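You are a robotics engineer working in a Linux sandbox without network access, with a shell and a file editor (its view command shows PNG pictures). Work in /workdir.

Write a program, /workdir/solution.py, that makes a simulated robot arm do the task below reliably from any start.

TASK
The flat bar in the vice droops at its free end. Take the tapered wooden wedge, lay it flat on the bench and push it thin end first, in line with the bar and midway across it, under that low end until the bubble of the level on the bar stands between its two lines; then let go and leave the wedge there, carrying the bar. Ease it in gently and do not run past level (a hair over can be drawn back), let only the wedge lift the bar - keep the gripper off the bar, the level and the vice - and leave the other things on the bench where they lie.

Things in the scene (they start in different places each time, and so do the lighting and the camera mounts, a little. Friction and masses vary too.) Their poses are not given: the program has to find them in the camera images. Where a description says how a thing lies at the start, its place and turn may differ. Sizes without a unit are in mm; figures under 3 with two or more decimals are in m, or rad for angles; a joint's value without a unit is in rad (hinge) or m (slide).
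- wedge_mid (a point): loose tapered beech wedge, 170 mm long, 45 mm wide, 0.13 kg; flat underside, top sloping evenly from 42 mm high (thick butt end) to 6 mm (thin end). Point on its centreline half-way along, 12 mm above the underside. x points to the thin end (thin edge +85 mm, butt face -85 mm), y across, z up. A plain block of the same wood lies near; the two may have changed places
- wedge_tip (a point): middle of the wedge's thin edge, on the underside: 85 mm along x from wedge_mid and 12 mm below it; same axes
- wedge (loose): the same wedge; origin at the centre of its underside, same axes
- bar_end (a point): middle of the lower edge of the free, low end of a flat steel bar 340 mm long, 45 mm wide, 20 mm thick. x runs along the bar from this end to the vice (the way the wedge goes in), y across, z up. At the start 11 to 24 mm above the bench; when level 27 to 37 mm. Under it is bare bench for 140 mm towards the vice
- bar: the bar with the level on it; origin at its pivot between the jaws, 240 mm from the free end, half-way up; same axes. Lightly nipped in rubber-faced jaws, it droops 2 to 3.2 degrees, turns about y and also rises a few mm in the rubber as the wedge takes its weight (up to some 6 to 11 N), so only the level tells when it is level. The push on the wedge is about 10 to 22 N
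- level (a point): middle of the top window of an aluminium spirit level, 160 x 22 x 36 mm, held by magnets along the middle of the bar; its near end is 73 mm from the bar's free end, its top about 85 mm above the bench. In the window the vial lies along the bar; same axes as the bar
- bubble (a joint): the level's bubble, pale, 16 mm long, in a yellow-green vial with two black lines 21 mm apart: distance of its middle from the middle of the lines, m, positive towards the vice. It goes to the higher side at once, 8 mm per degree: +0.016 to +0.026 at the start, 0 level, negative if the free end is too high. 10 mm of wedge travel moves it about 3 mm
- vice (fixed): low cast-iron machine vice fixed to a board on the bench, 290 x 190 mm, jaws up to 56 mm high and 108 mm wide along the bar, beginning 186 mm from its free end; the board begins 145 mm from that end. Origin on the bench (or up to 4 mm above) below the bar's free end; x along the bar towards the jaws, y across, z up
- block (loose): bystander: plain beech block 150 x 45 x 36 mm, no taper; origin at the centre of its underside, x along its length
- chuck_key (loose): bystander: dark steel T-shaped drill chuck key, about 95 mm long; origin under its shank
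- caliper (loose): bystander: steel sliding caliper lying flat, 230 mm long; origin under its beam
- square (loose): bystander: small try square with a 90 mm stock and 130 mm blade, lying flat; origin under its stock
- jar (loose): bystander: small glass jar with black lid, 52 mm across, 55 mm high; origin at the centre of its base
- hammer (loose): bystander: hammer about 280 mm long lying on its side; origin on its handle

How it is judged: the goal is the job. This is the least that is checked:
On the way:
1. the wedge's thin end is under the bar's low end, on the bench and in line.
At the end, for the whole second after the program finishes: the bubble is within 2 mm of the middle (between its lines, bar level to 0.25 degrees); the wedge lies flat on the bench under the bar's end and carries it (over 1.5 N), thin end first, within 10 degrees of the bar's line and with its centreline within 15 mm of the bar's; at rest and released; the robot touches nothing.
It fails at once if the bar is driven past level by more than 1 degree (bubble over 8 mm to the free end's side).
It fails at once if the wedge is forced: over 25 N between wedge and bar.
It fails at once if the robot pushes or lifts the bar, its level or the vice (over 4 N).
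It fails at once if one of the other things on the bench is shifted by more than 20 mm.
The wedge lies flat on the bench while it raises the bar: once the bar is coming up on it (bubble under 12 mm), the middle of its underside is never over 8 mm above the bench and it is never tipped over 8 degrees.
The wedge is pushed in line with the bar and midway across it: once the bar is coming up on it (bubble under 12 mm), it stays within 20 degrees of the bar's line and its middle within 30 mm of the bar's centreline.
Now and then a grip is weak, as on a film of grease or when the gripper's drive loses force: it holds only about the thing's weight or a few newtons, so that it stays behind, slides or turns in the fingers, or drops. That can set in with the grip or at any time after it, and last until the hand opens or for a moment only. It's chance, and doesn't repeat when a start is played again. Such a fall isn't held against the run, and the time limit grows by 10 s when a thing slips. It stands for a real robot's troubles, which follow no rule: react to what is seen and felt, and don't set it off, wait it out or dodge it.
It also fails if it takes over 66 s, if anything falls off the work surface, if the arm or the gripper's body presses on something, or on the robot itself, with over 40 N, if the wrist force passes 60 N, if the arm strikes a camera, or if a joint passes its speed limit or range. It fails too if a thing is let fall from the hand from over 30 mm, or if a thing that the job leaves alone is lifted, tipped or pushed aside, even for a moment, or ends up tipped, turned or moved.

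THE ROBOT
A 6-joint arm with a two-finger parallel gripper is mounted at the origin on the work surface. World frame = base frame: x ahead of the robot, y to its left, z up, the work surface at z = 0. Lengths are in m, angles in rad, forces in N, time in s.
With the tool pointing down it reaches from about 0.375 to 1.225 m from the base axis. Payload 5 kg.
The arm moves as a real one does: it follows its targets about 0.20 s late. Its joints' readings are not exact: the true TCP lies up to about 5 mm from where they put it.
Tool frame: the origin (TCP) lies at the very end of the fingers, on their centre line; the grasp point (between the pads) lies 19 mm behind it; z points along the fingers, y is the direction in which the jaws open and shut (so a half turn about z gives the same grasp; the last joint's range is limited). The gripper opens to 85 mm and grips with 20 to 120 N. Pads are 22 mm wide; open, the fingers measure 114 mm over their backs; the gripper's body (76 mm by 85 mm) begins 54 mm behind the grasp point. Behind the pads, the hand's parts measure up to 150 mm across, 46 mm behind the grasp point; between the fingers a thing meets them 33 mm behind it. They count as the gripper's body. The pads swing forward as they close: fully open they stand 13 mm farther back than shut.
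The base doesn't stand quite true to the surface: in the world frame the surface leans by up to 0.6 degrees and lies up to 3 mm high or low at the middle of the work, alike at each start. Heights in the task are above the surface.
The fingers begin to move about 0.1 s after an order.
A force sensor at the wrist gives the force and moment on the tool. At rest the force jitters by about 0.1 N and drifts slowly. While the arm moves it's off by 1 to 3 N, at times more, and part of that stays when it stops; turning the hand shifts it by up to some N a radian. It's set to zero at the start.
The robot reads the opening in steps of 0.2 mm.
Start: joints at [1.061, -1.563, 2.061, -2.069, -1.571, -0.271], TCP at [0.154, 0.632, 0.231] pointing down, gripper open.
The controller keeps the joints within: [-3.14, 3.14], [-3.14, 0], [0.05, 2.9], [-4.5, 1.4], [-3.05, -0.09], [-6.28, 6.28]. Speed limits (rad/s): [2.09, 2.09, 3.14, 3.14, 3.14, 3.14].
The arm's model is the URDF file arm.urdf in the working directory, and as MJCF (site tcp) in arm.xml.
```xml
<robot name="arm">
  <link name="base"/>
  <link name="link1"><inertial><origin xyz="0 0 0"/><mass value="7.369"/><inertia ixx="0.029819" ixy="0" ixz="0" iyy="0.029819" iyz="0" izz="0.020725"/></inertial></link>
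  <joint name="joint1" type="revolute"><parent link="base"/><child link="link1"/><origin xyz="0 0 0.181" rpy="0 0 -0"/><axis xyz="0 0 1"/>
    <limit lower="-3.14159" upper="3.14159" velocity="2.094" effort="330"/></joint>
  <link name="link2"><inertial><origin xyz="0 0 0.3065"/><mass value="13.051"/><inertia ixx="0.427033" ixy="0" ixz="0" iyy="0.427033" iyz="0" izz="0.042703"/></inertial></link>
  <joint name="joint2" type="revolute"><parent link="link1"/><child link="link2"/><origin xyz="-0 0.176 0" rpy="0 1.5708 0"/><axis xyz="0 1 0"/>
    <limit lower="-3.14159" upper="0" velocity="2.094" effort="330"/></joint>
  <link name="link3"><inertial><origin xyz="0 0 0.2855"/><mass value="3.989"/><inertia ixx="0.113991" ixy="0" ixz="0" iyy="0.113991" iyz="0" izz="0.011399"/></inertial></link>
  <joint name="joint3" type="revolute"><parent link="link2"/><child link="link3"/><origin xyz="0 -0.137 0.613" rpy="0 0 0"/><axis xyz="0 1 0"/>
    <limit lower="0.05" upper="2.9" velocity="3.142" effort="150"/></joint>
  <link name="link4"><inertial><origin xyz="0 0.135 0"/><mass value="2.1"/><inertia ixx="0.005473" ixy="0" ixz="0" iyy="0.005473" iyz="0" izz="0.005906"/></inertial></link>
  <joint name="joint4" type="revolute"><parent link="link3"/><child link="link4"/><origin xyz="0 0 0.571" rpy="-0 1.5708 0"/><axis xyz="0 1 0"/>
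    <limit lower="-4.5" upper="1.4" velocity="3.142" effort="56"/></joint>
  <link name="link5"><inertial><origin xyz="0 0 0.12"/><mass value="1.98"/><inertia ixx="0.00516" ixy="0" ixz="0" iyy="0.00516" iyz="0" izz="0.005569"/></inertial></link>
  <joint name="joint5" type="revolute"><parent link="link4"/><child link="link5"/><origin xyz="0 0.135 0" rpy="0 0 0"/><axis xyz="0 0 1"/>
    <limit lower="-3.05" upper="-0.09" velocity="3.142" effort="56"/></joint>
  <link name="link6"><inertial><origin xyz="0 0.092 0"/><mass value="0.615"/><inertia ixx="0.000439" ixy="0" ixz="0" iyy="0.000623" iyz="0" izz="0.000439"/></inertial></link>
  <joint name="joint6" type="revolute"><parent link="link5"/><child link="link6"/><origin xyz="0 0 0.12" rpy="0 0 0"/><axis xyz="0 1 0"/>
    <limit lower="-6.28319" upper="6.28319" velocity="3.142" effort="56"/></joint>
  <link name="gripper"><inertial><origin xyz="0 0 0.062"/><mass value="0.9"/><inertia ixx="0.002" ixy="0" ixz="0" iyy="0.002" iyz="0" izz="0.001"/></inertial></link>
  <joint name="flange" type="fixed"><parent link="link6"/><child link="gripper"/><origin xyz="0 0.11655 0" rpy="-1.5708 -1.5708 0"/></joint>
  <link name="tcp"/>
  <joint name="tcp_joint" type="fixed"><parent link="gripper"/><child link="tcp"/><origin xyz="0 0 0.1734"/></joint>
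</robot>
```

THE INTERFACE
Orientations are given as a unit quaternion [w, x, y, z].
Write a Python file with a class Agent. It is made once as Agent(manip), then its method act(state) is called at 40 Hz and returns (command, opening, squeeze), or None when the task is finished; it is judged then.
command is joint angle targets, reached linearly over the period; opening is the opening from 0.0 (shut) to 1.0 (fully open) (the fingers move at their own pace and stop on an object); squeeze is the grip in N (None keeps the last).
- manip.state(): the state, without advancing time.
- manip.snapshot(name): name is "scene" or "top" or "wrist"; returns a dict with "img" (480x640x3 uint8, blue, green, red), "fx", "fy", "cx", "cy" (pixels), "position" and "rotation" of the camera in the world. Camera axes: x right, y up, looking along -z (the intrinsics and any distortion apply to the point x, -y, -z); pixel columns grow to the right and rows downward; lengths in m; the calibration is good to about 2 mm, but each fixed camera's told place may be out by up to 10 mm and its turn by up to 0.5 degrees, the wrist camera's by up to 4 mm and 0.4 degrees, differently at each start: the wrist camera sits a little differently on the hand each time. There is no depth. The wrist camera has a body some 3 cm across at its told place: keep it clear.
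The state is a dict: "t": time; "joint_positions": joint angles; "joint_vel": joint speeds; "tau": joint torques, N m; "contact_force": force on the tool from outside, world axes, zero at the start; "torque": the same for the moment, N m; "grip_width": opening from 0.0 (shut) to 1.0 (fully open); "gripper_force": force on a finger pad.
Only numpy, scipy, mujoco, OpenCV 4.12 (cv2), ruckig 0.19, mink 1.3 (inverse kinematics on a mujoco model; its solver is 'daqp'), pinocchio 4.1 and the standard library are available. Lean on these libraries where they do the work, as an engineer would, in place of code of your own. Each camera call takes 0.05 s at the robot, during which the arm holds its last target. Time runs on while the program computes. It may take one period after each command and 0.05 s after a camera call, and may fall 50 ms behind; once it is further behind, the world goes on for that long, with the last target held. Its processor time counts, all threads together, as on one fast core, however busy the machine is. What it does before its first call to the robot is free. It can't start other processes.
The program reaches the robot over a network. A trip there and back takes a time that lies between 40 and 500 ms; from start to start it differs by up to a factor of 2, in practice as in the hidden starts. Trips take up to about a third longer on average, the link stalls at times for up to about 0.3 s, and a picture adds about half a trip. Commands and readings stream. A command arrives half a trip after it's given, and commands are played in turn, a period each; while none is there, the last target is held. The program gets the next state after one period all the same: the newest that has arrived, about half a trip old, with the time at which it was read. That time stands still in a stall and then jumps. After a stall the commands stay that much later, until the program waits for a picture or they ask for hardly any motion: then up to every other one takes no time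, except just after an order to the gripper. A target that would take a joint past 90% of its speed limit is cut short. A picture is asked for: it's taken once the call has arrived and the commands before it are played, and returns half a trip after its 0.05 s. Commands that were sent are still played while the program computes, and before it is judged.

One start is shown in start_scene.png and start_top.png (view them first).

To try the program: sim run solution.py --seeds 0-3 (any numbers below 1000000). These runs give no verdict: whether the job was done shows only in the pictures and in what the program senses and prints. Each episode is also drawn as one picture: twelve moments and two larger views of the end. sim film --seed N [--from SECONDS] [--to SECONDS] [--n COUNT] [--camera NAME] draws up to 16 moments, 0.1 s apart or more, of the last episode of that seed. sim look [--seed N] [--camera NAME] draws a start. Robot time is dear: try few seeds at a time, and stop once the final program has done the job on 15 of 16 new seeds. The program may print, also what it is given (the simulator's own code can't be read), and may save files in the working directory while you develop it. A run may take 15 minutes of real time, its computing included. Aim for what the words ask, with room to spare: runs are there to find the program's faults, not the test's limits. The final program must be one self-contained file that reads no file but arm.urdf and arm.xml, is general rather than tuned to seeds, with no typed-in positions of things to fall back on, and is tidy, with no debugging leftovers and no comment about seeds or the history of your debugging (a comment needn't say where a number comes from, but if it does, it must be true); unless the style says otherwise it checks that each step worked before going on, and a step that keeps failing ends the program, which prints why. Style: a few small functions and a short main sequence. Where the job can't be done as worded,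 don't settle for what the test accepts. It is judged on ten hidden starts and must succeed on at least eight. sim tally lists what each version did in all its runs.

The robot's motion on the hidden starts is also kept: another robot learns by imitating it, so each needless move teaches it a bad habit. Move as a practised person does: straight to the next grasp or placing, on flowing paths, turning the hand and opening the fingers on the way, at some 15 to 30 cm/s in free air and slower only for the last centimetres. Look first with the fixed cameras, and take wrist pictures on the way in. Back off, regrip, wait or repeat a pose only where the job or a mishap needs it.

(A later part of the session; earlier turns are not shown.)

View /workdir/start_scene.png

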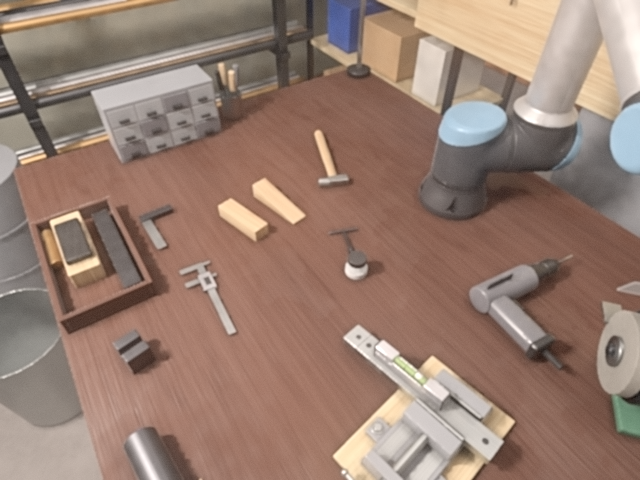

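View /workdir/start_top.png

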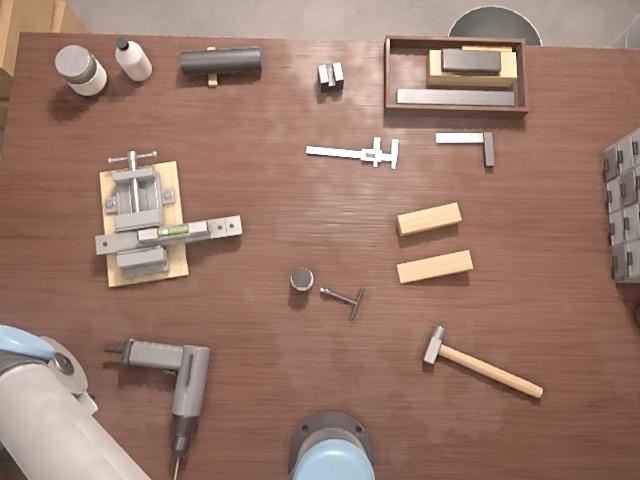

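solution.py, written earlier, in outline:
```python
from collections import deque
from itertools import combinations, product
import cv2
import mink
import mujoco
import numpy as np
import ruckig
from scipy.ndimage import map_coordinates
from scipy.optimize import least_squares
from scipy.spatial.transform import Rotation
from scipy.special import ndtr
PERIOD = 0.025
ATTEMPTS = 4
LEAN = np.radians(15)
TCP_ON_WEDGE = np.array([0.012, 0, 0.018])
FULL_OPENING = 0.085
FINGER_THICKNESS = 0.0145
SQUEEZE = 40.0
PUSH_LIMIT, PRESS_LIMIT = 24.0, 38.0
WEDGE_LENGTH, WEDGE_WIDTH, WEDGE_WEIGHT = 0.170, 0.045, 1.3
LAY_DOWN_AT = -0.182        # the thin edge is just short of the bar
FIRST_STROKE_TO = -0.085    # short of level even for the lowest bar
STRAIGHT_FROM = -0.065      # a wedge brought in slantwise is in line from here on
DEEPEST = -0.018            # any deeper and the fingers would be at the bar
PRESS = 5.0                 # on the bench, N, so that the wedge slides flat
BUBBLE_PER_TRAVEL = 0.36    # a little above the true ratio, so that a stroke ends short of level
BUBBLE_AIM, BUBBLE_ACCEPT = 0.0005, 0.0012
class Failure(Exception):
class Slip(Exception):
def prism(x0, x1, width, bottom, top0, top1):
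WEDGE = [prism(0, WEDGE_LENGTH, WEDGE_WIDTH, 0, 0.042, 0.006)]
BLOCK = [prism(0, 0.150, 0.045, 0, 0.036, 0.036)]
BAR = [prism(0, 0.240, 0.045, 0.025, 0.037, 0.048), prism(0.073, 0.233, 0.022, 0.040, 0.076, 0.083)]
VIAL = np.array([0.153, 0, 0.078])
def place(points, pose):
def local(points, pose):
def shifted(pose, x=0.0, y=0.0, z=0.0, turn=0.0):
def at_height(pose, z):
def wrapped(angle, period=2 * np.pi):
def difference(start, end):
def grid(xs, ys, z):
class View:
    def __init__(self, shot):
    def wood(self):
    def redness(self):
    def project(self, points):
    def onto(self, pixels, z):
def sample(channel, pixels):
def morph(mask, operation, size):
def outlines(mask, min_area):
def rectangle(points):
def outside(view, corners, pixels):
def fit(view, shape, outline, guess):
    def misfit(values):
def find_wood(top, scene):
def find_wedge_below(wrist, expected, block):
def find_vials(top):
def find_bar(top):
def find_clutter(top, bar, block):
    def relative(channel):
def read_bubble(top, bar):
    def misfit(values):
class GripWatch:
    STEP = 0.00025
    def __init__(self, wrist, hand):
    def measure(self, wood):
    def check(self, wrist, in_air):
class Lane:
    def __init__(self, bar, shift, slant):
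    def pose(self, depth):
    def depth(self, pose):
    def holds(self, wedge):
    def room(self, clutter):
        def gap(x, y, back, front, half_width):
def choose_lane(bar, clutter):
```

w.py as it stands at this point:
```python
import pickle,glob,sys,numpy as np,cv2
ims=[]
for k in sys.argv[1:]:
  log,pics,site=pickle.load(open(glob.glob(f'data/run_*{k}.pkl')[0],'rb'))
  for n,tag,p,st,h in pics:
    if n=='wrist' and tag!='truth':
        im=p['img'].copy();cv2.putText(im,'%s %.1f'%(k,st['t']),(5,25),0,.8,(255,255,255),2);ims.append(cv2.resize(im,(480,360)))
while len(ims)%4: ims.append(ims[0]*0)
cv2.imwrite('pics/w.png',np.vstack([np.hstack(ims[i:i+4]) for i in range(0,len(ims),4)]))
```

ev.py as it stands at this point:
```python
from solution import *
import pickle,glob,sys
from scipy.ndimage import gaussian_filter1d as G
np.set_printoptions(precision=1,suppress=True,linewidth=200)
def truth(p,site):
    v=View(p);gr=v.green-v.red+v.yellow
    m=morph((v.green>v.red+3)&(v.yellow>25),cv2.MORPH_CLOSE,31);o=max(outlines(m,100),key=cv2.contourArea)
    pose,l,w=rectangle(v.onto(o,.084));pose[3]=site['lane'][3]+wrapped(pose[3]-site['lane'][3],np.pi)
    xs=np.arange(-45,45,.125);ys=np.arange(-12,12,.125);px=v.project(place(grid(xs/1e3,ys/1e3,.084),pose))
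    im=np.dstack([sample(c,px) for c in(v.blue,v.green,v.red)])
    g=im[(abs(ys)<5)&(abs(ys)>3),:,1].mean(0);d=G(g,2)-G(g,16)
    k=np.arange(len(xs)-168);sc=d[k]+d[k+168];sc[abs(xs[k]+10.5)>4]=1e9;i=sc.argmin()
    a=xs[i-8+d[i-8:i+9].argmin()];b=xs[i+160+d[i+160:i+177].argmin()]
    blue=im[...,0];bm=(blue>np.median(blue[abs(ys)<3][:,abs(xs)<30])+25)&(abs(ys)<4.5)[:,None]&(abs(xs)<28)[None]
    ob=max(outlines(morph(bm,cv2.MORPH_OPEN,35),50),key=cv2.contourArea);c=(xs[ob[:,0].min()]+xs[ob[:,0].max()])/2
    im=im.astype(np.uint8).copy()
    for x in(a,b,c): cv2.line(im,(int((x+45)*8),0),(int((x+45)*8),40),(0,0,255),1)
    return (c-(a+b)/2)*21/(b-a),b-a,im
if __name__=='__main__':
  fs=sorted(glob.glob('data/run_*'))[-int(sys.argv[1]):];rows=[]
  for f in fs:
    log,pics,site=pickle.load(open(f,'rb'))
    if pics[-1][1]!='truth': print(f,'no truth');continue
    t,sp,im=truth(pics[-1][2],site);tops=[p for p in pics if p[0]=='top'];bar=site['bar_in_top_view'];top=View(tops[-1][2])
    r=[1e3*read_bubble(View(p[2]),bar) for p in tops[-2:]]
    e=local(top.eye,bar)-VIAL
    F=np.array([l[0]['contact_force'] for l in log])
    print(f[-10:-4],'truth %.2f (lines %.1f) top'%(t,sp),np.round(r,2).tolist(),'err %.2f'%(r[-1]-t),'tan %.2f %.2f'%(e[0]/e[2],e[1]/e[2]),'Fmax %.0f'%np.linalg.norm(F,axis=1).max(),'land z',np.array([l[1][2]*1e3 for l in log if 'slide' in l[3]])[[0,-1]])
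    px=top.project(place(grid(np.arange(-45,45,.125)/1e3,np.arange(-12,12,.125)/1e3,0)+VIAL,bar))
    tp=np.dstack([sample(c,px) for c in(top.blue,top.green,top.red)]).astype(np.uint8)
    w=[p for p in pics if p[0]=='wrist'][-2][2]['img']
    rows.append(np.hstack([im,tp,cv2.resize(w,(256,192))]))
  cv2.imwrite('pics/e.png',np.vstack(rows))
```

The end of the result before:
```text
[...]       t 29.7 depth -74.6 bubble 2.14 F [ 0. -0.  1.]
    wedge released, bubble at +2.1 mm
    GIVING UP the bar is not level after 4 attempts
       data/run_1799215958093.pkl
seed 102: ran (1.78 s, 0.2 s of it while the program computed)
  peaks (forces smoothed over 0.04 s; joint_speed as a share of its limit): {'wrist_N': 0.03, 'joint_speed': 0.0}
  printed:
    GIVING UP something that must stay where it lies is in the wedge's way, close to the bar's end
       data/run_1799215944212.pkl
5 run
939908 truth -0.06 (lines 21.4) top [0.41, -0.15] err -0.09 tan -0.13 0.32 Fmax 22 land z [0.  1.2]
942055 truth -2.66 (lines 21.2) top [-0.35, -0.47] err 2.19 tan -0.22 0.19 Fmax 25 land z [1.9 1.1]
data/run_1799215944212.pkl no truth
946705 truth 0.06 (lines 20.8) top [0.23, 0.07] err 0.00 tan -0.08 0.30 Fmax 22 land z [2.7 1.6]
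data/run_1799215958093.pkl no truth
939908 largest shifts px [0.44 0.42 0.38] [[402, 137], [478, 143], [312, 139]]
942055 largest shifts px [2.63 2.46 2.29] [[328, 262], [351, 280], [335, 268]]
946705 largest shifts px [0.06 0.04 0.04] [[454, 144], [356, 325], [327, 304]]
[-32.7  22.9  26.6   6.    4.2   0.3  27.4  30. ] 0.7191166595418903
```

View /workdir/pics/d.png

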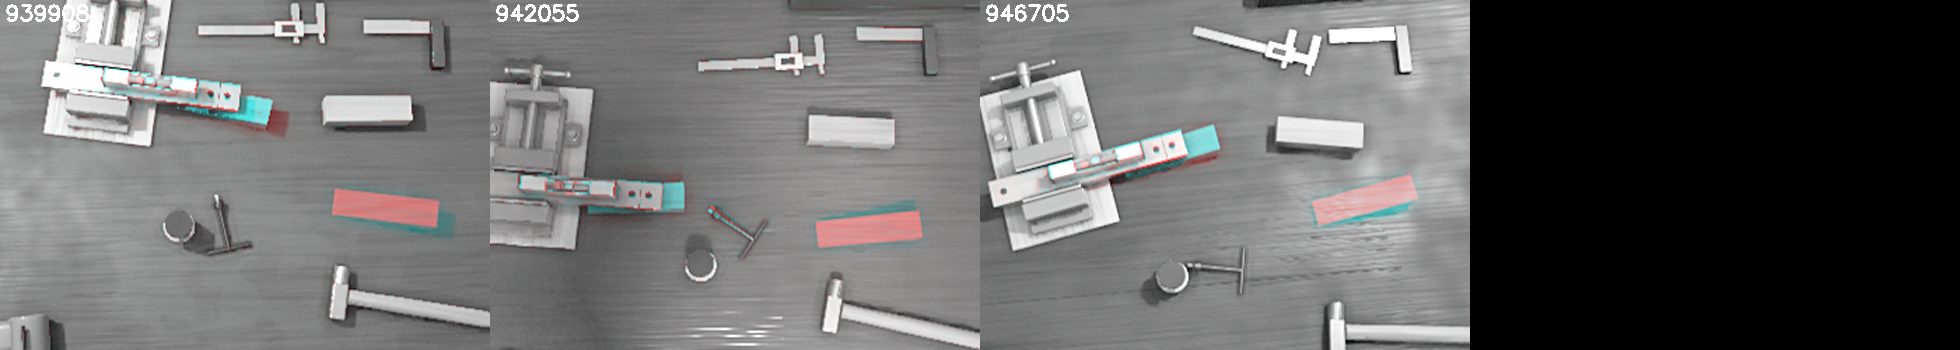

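```bash
cd /workdir; cat > vv.py <<'E'
from solution import *
import solution as S,pickle,glob,sys
_l=S.least_squares
def l(fn,*a,**k):
    global R;R=_l(fn,*a,**k);R.model=fn;return R
S.least_squares=l
rows=[]
for k in sys.argv[1:]:
    log,pics,site=pickle.load(open(glob.glob(f'data/run_*{k}.pkl')[0],'rb'));bar=site['bar_in_top_view']
    for p in [p for p in pics if p[0]=='top'][:7]:
        top=View(p[2]);b=read_bubble(top,bar);px=top.project(place(grid(np.arange(-50,50,1/6)/1e3,np.arange(-14,14,1/6)/1e3,0)+VIAL,bar))
        tp=np.dstack([sample(c,px) for c in(top.blue,top.green,top.red)]).astype(np.uint8)
        y=cv2.cvtColor((sample(top.yellow,px)*3.5).clip(0,255).astype(np.uint8),8)
        g=np.full_like(tp,255);z=R.x.copy();z[5:]=0;col=-R.model(z)
        for v,c in((col,(0,0,0)),(col+R.fun,(0,0,255))): cv2.polylines(g,[np.c_[np.arange(101)*6,160-v*2].astype(np.int32)],False,c)
        cv2.putText(g,'%s %.2f %s'%(k,(b or 0)*1e3,R.x.round(1)),(5,15),0,.45,(0,0,0));rows.append(np.hstack([tp,y,g]))
cv2.imwrite('pics/v.png',np.vstack(rows))
E
python vv.py 942055 958093; python w.py 942055; python ev.py 5 >/dev/null
```

View /workdir/pics/v.png

View /workdir/pics/w.png

View /workdir/pics/e.png

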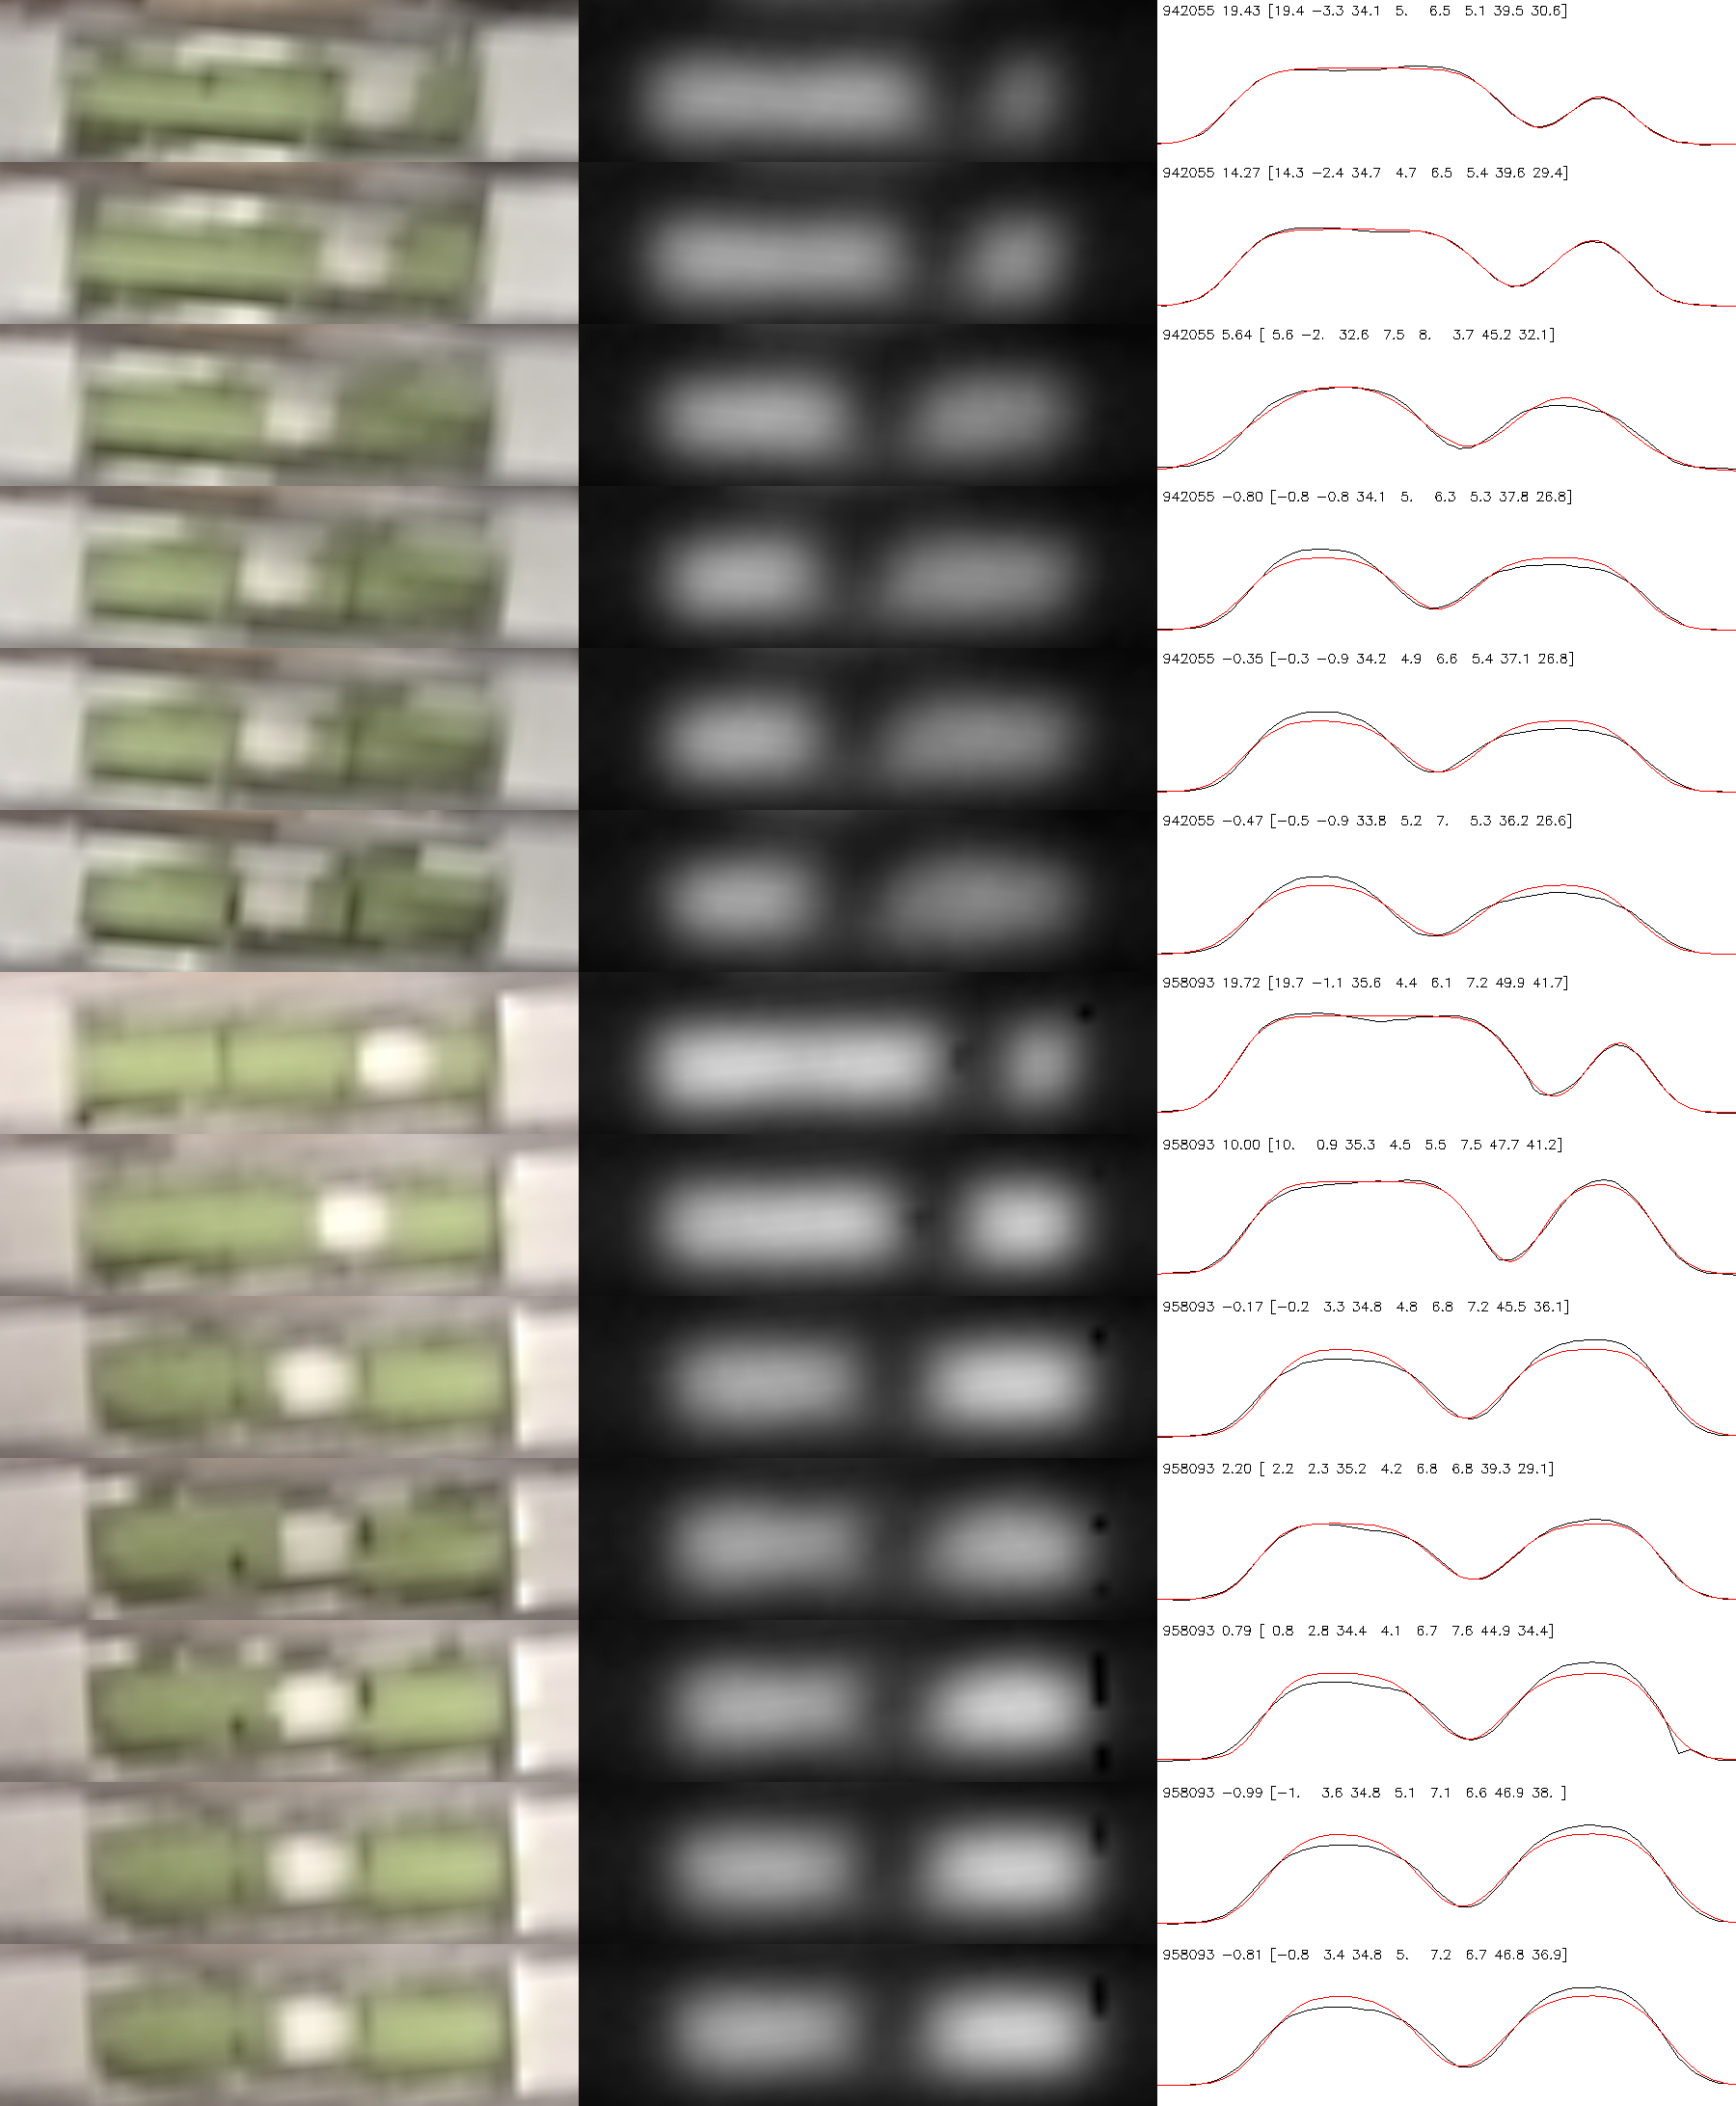

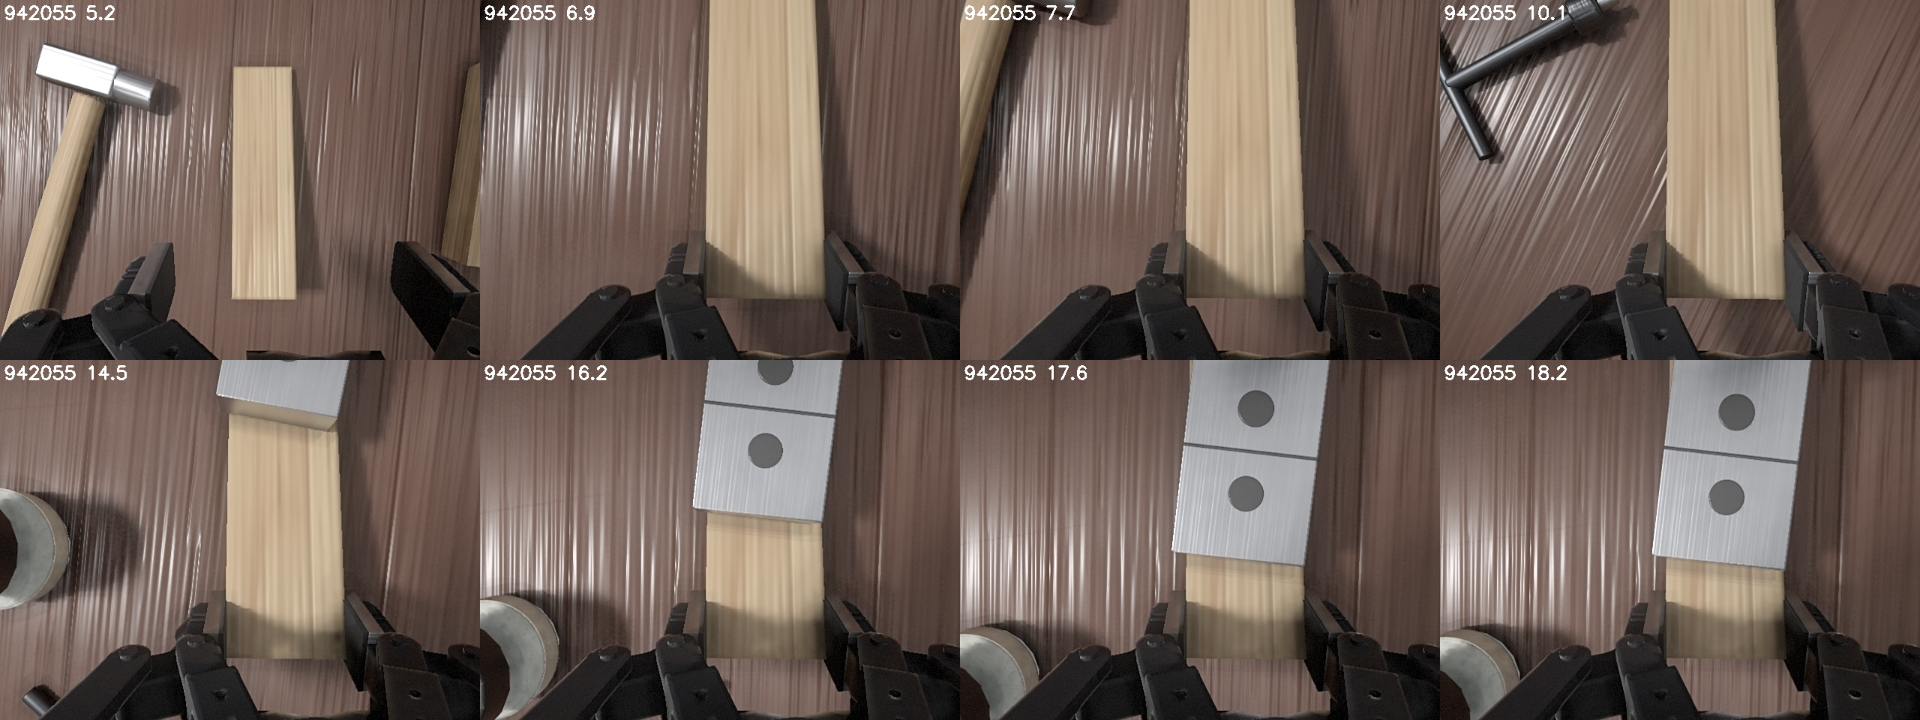

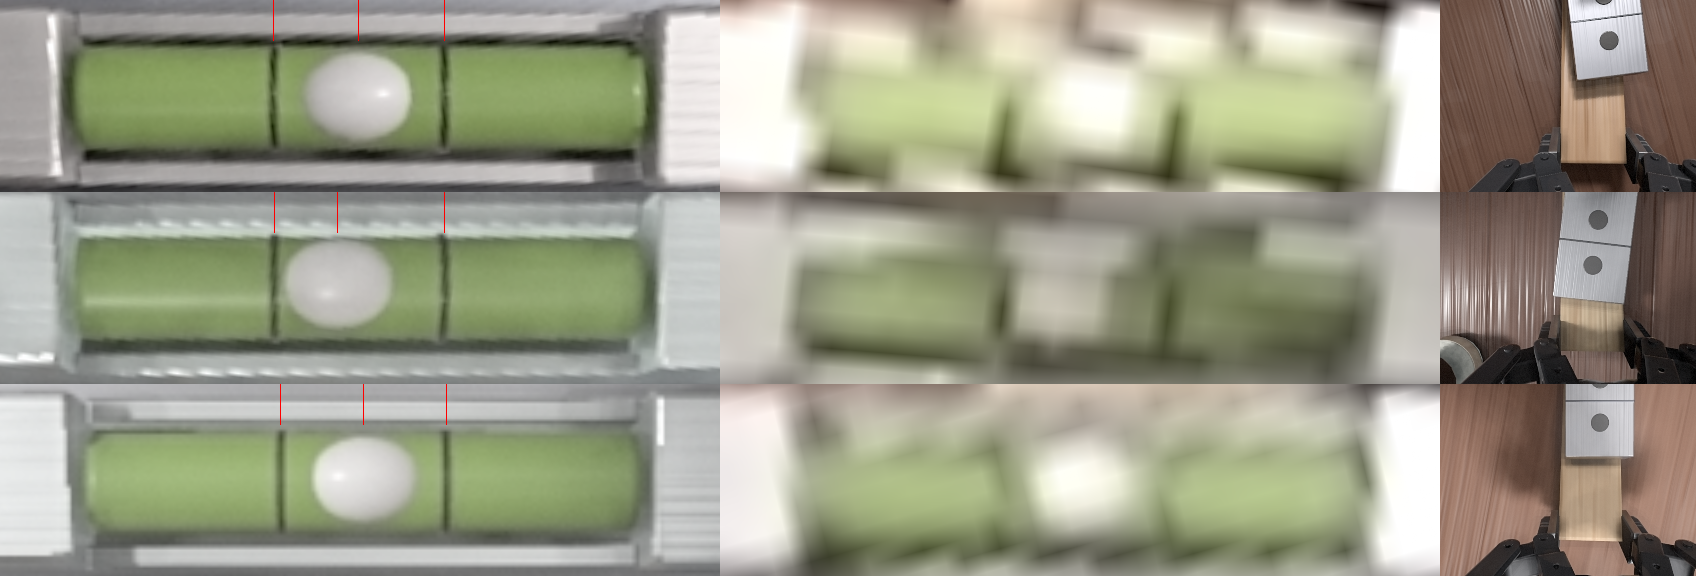

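```bash
cd /workdir; cat > est.py <<'E'
from solution import *
import pickle,glob
from ev import truth
from scipy.ndimage import gaussian_filter1d as G
np.set_printoptions(precision=2,suppress=True,linewidth=220)
along, across = np.arange(-50.0, 51), np.arange(-14.0, 15)
def strip(top,bar):
    px=top.project(place(grid(along,across,0)/1000+VIAL,bar));im=np.dstack([sample(c,px) for c in(top.blue,top.green,top.red)])
    g=(2*im[...,1]-im[...,0]-im[...,2])[:,abs(along)<30].mean(1)
    return im[abs(across-across[g.argmax()])<=2].mean(0)
def run(colour,kind):
    inner=abs(along)<28;h=np.ptp(colour);b0=along[inner][colour[inner].argmin()]
    def m(v):
        b,mid,half,blur,sp,base,dip,hl,hr=v[:9];x=along-mid
        if kind=='one': H=hl+0*hr
        if kind=='step': H=hl+(hr-hl)*ndtr((x-b)/5)
        if kind=='lin': H=hl+(hr-hl)*(x+20)/40
        if kind=='knots': H=np.interp(x,[-28,b-12,b+12,28] if abs(b)<15 else [-28,-9,9,28],[v[9],hl,hr,v[10]])
        r=base+ndtr((half-abs(x))/blur)*H*(1-dip*np.exp(-.5*((x-b)/sp)**2))-colour
        return np.r_[r,.5*(v[9]-hl),.5*(v[10]-hr)]
    r=least_squares(m,[b0,0,35,4.5,6,colour.min(),.7,h,h,h,h],max_nfev=40);return r.x
def sharp(s,mid0,b0):
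    # bubble from the sharp blue channel
    B=s[:,0];k=abs(along-b0)<11
    r=least_squares(lambda v:(v[2]+(v[3]-v[2])*(along>v[0])*0+v[5]*(along-b0)+v[4]*ndtr((v[1]-abs(along-v[0]))/1.5)-B)[k],[b0,6,B[k].min(),0,np.ptp(B[k]),0]);return r.x[0]
def ests(s):
    y=s[:,1]-s[:,0];o={}
    for k in('one','step','lin','knots'): v=run(y,k);o[k]=v[0];o['_'+k]=v
    o['ratio']=run(150*y/s[:,1],'step')[0]
    o['ratioB']=run(150*y/G(s[:,1],4),'step')[0]
    for k in('step','lin'): v=o['_'+k];o['sharp'+k]=sharp(s,v[1],v[1]+v[0])-v[1]
    return {k:v for k,v in o.items() if k[0]!='_'}
D=[];X=[]
for f in sorted(glob.glob('data/run_*')):
    log,pics,site=pickle.load(open(f,'rb'));tops=[p[2] for p in pics if p[0]=='top']
    if '958093' in f: X=[strip(View(p),site['bar_in_top_view']) for p in tops[2:]]
    if pics[-1][1]!='truth': continue
    t=truth(pics[-1][2],site)[0]
    for p in tops[-2:]+([site['after']] if site.get('after') else []): D.append((f[-10:-4],t,strip(View(p),site['bar_in_top_view'])))
E=[ests(s) for n,t,s in D];T=np.array([t for n,t,s in D]);rng=np.random.default_rng(0)
def shade(s): return s*(1-rng.uniform(.15,.3)*ndtr(rng.choice([-1,1])*(along-rng.uniform(-35,35))/rng.uniform(3,10)))[:,None]
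E2=[ests(shade(s)) for n,t,s in D for _ in range(3)];EX=[ests(s) for s in X]
for k in E[0]:
    e=np.array([a[k] for a in E])-T;e2=np.array([a[k] for a in E2])-np.repeat(T,3)
    print('%-10s mean %.2f sd %.2f range %.2f %.2f | shaded sd %.2f range %.2f %.2f'%(k,e.mean(),e.std(),e.min(),e.max(),e2.std(),e2.min(),e2.max()),np.array([a[k] for a in EX]))
E
python est.py
```

```text
one        mean 0.26 sd 0.59 range -0.41 2.31 | shaded sd 1.64 range -2.88 5.74 [-0.17  2.2   0.79 -0.99 -0.81  0.27  2.57  1.45  0.24  2.36  0.25  2.14]
step       mean -0.09 sd 0.40 range -0.87 0.84 | shaded sd 0.57 range -1.46 1.17 [2.02 3.06 3.05 1.24 1.55 2.32 4.01 3.8  2.67 3.45 2.5  3.38]
lin        mean -0.11 sd 0.39 range -0.88 0.78 | shaded sd 0.55 range -1.48 1.34 [1.95 2.91 2.84 1.2  1.46 2.25 3.72 3.6  2.55 3.22 2.45 3.12]
knots      mean -0.06 sd 0.37 range -0.76 0.82 | shaded sd 0.52 range -1.20 1.03 [1.81 3.   2.8  1.05 1.35 2.13 3.95 3.57 2.44 3.4  2.29 3.34]
ratio      mean -0.19 sd 0.42 range -0.87 0.66 | shaded sd 0.42 range -0.87 0.66 [1.4  2.53 2.1  0.84 1.15 1.87 3.28 2.83 2.   2.96 2.   2.86]
ratioB     mean -0.10 sd 0.37 range -0.76 0.77 | shaded sd 0.37 range -0.84 0.81 [1.62 2.73 2.37 1.01 1.3  2.11 3.56 3.21 2.25 3.15 2.26 3.05]
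sharpstep  mean 0.09 sd 0.59 range -1.38 1.14 | shaded sd 0.79 range -1.58 1.56 [1.62 2.43 2.29 1.17 1.68 2.04 3.22 2.62 2.25 2.9  2.16 3.08]
sharplin   mean 0.03 sd 0.62 range -1.33 1.13 | shaded sd 0.89 range -2.16 1.81 [2.16 2.66 2.74 1.66 2.17 2.5  3.42 3.1  2.78 3.14 2.68 3.25]
```

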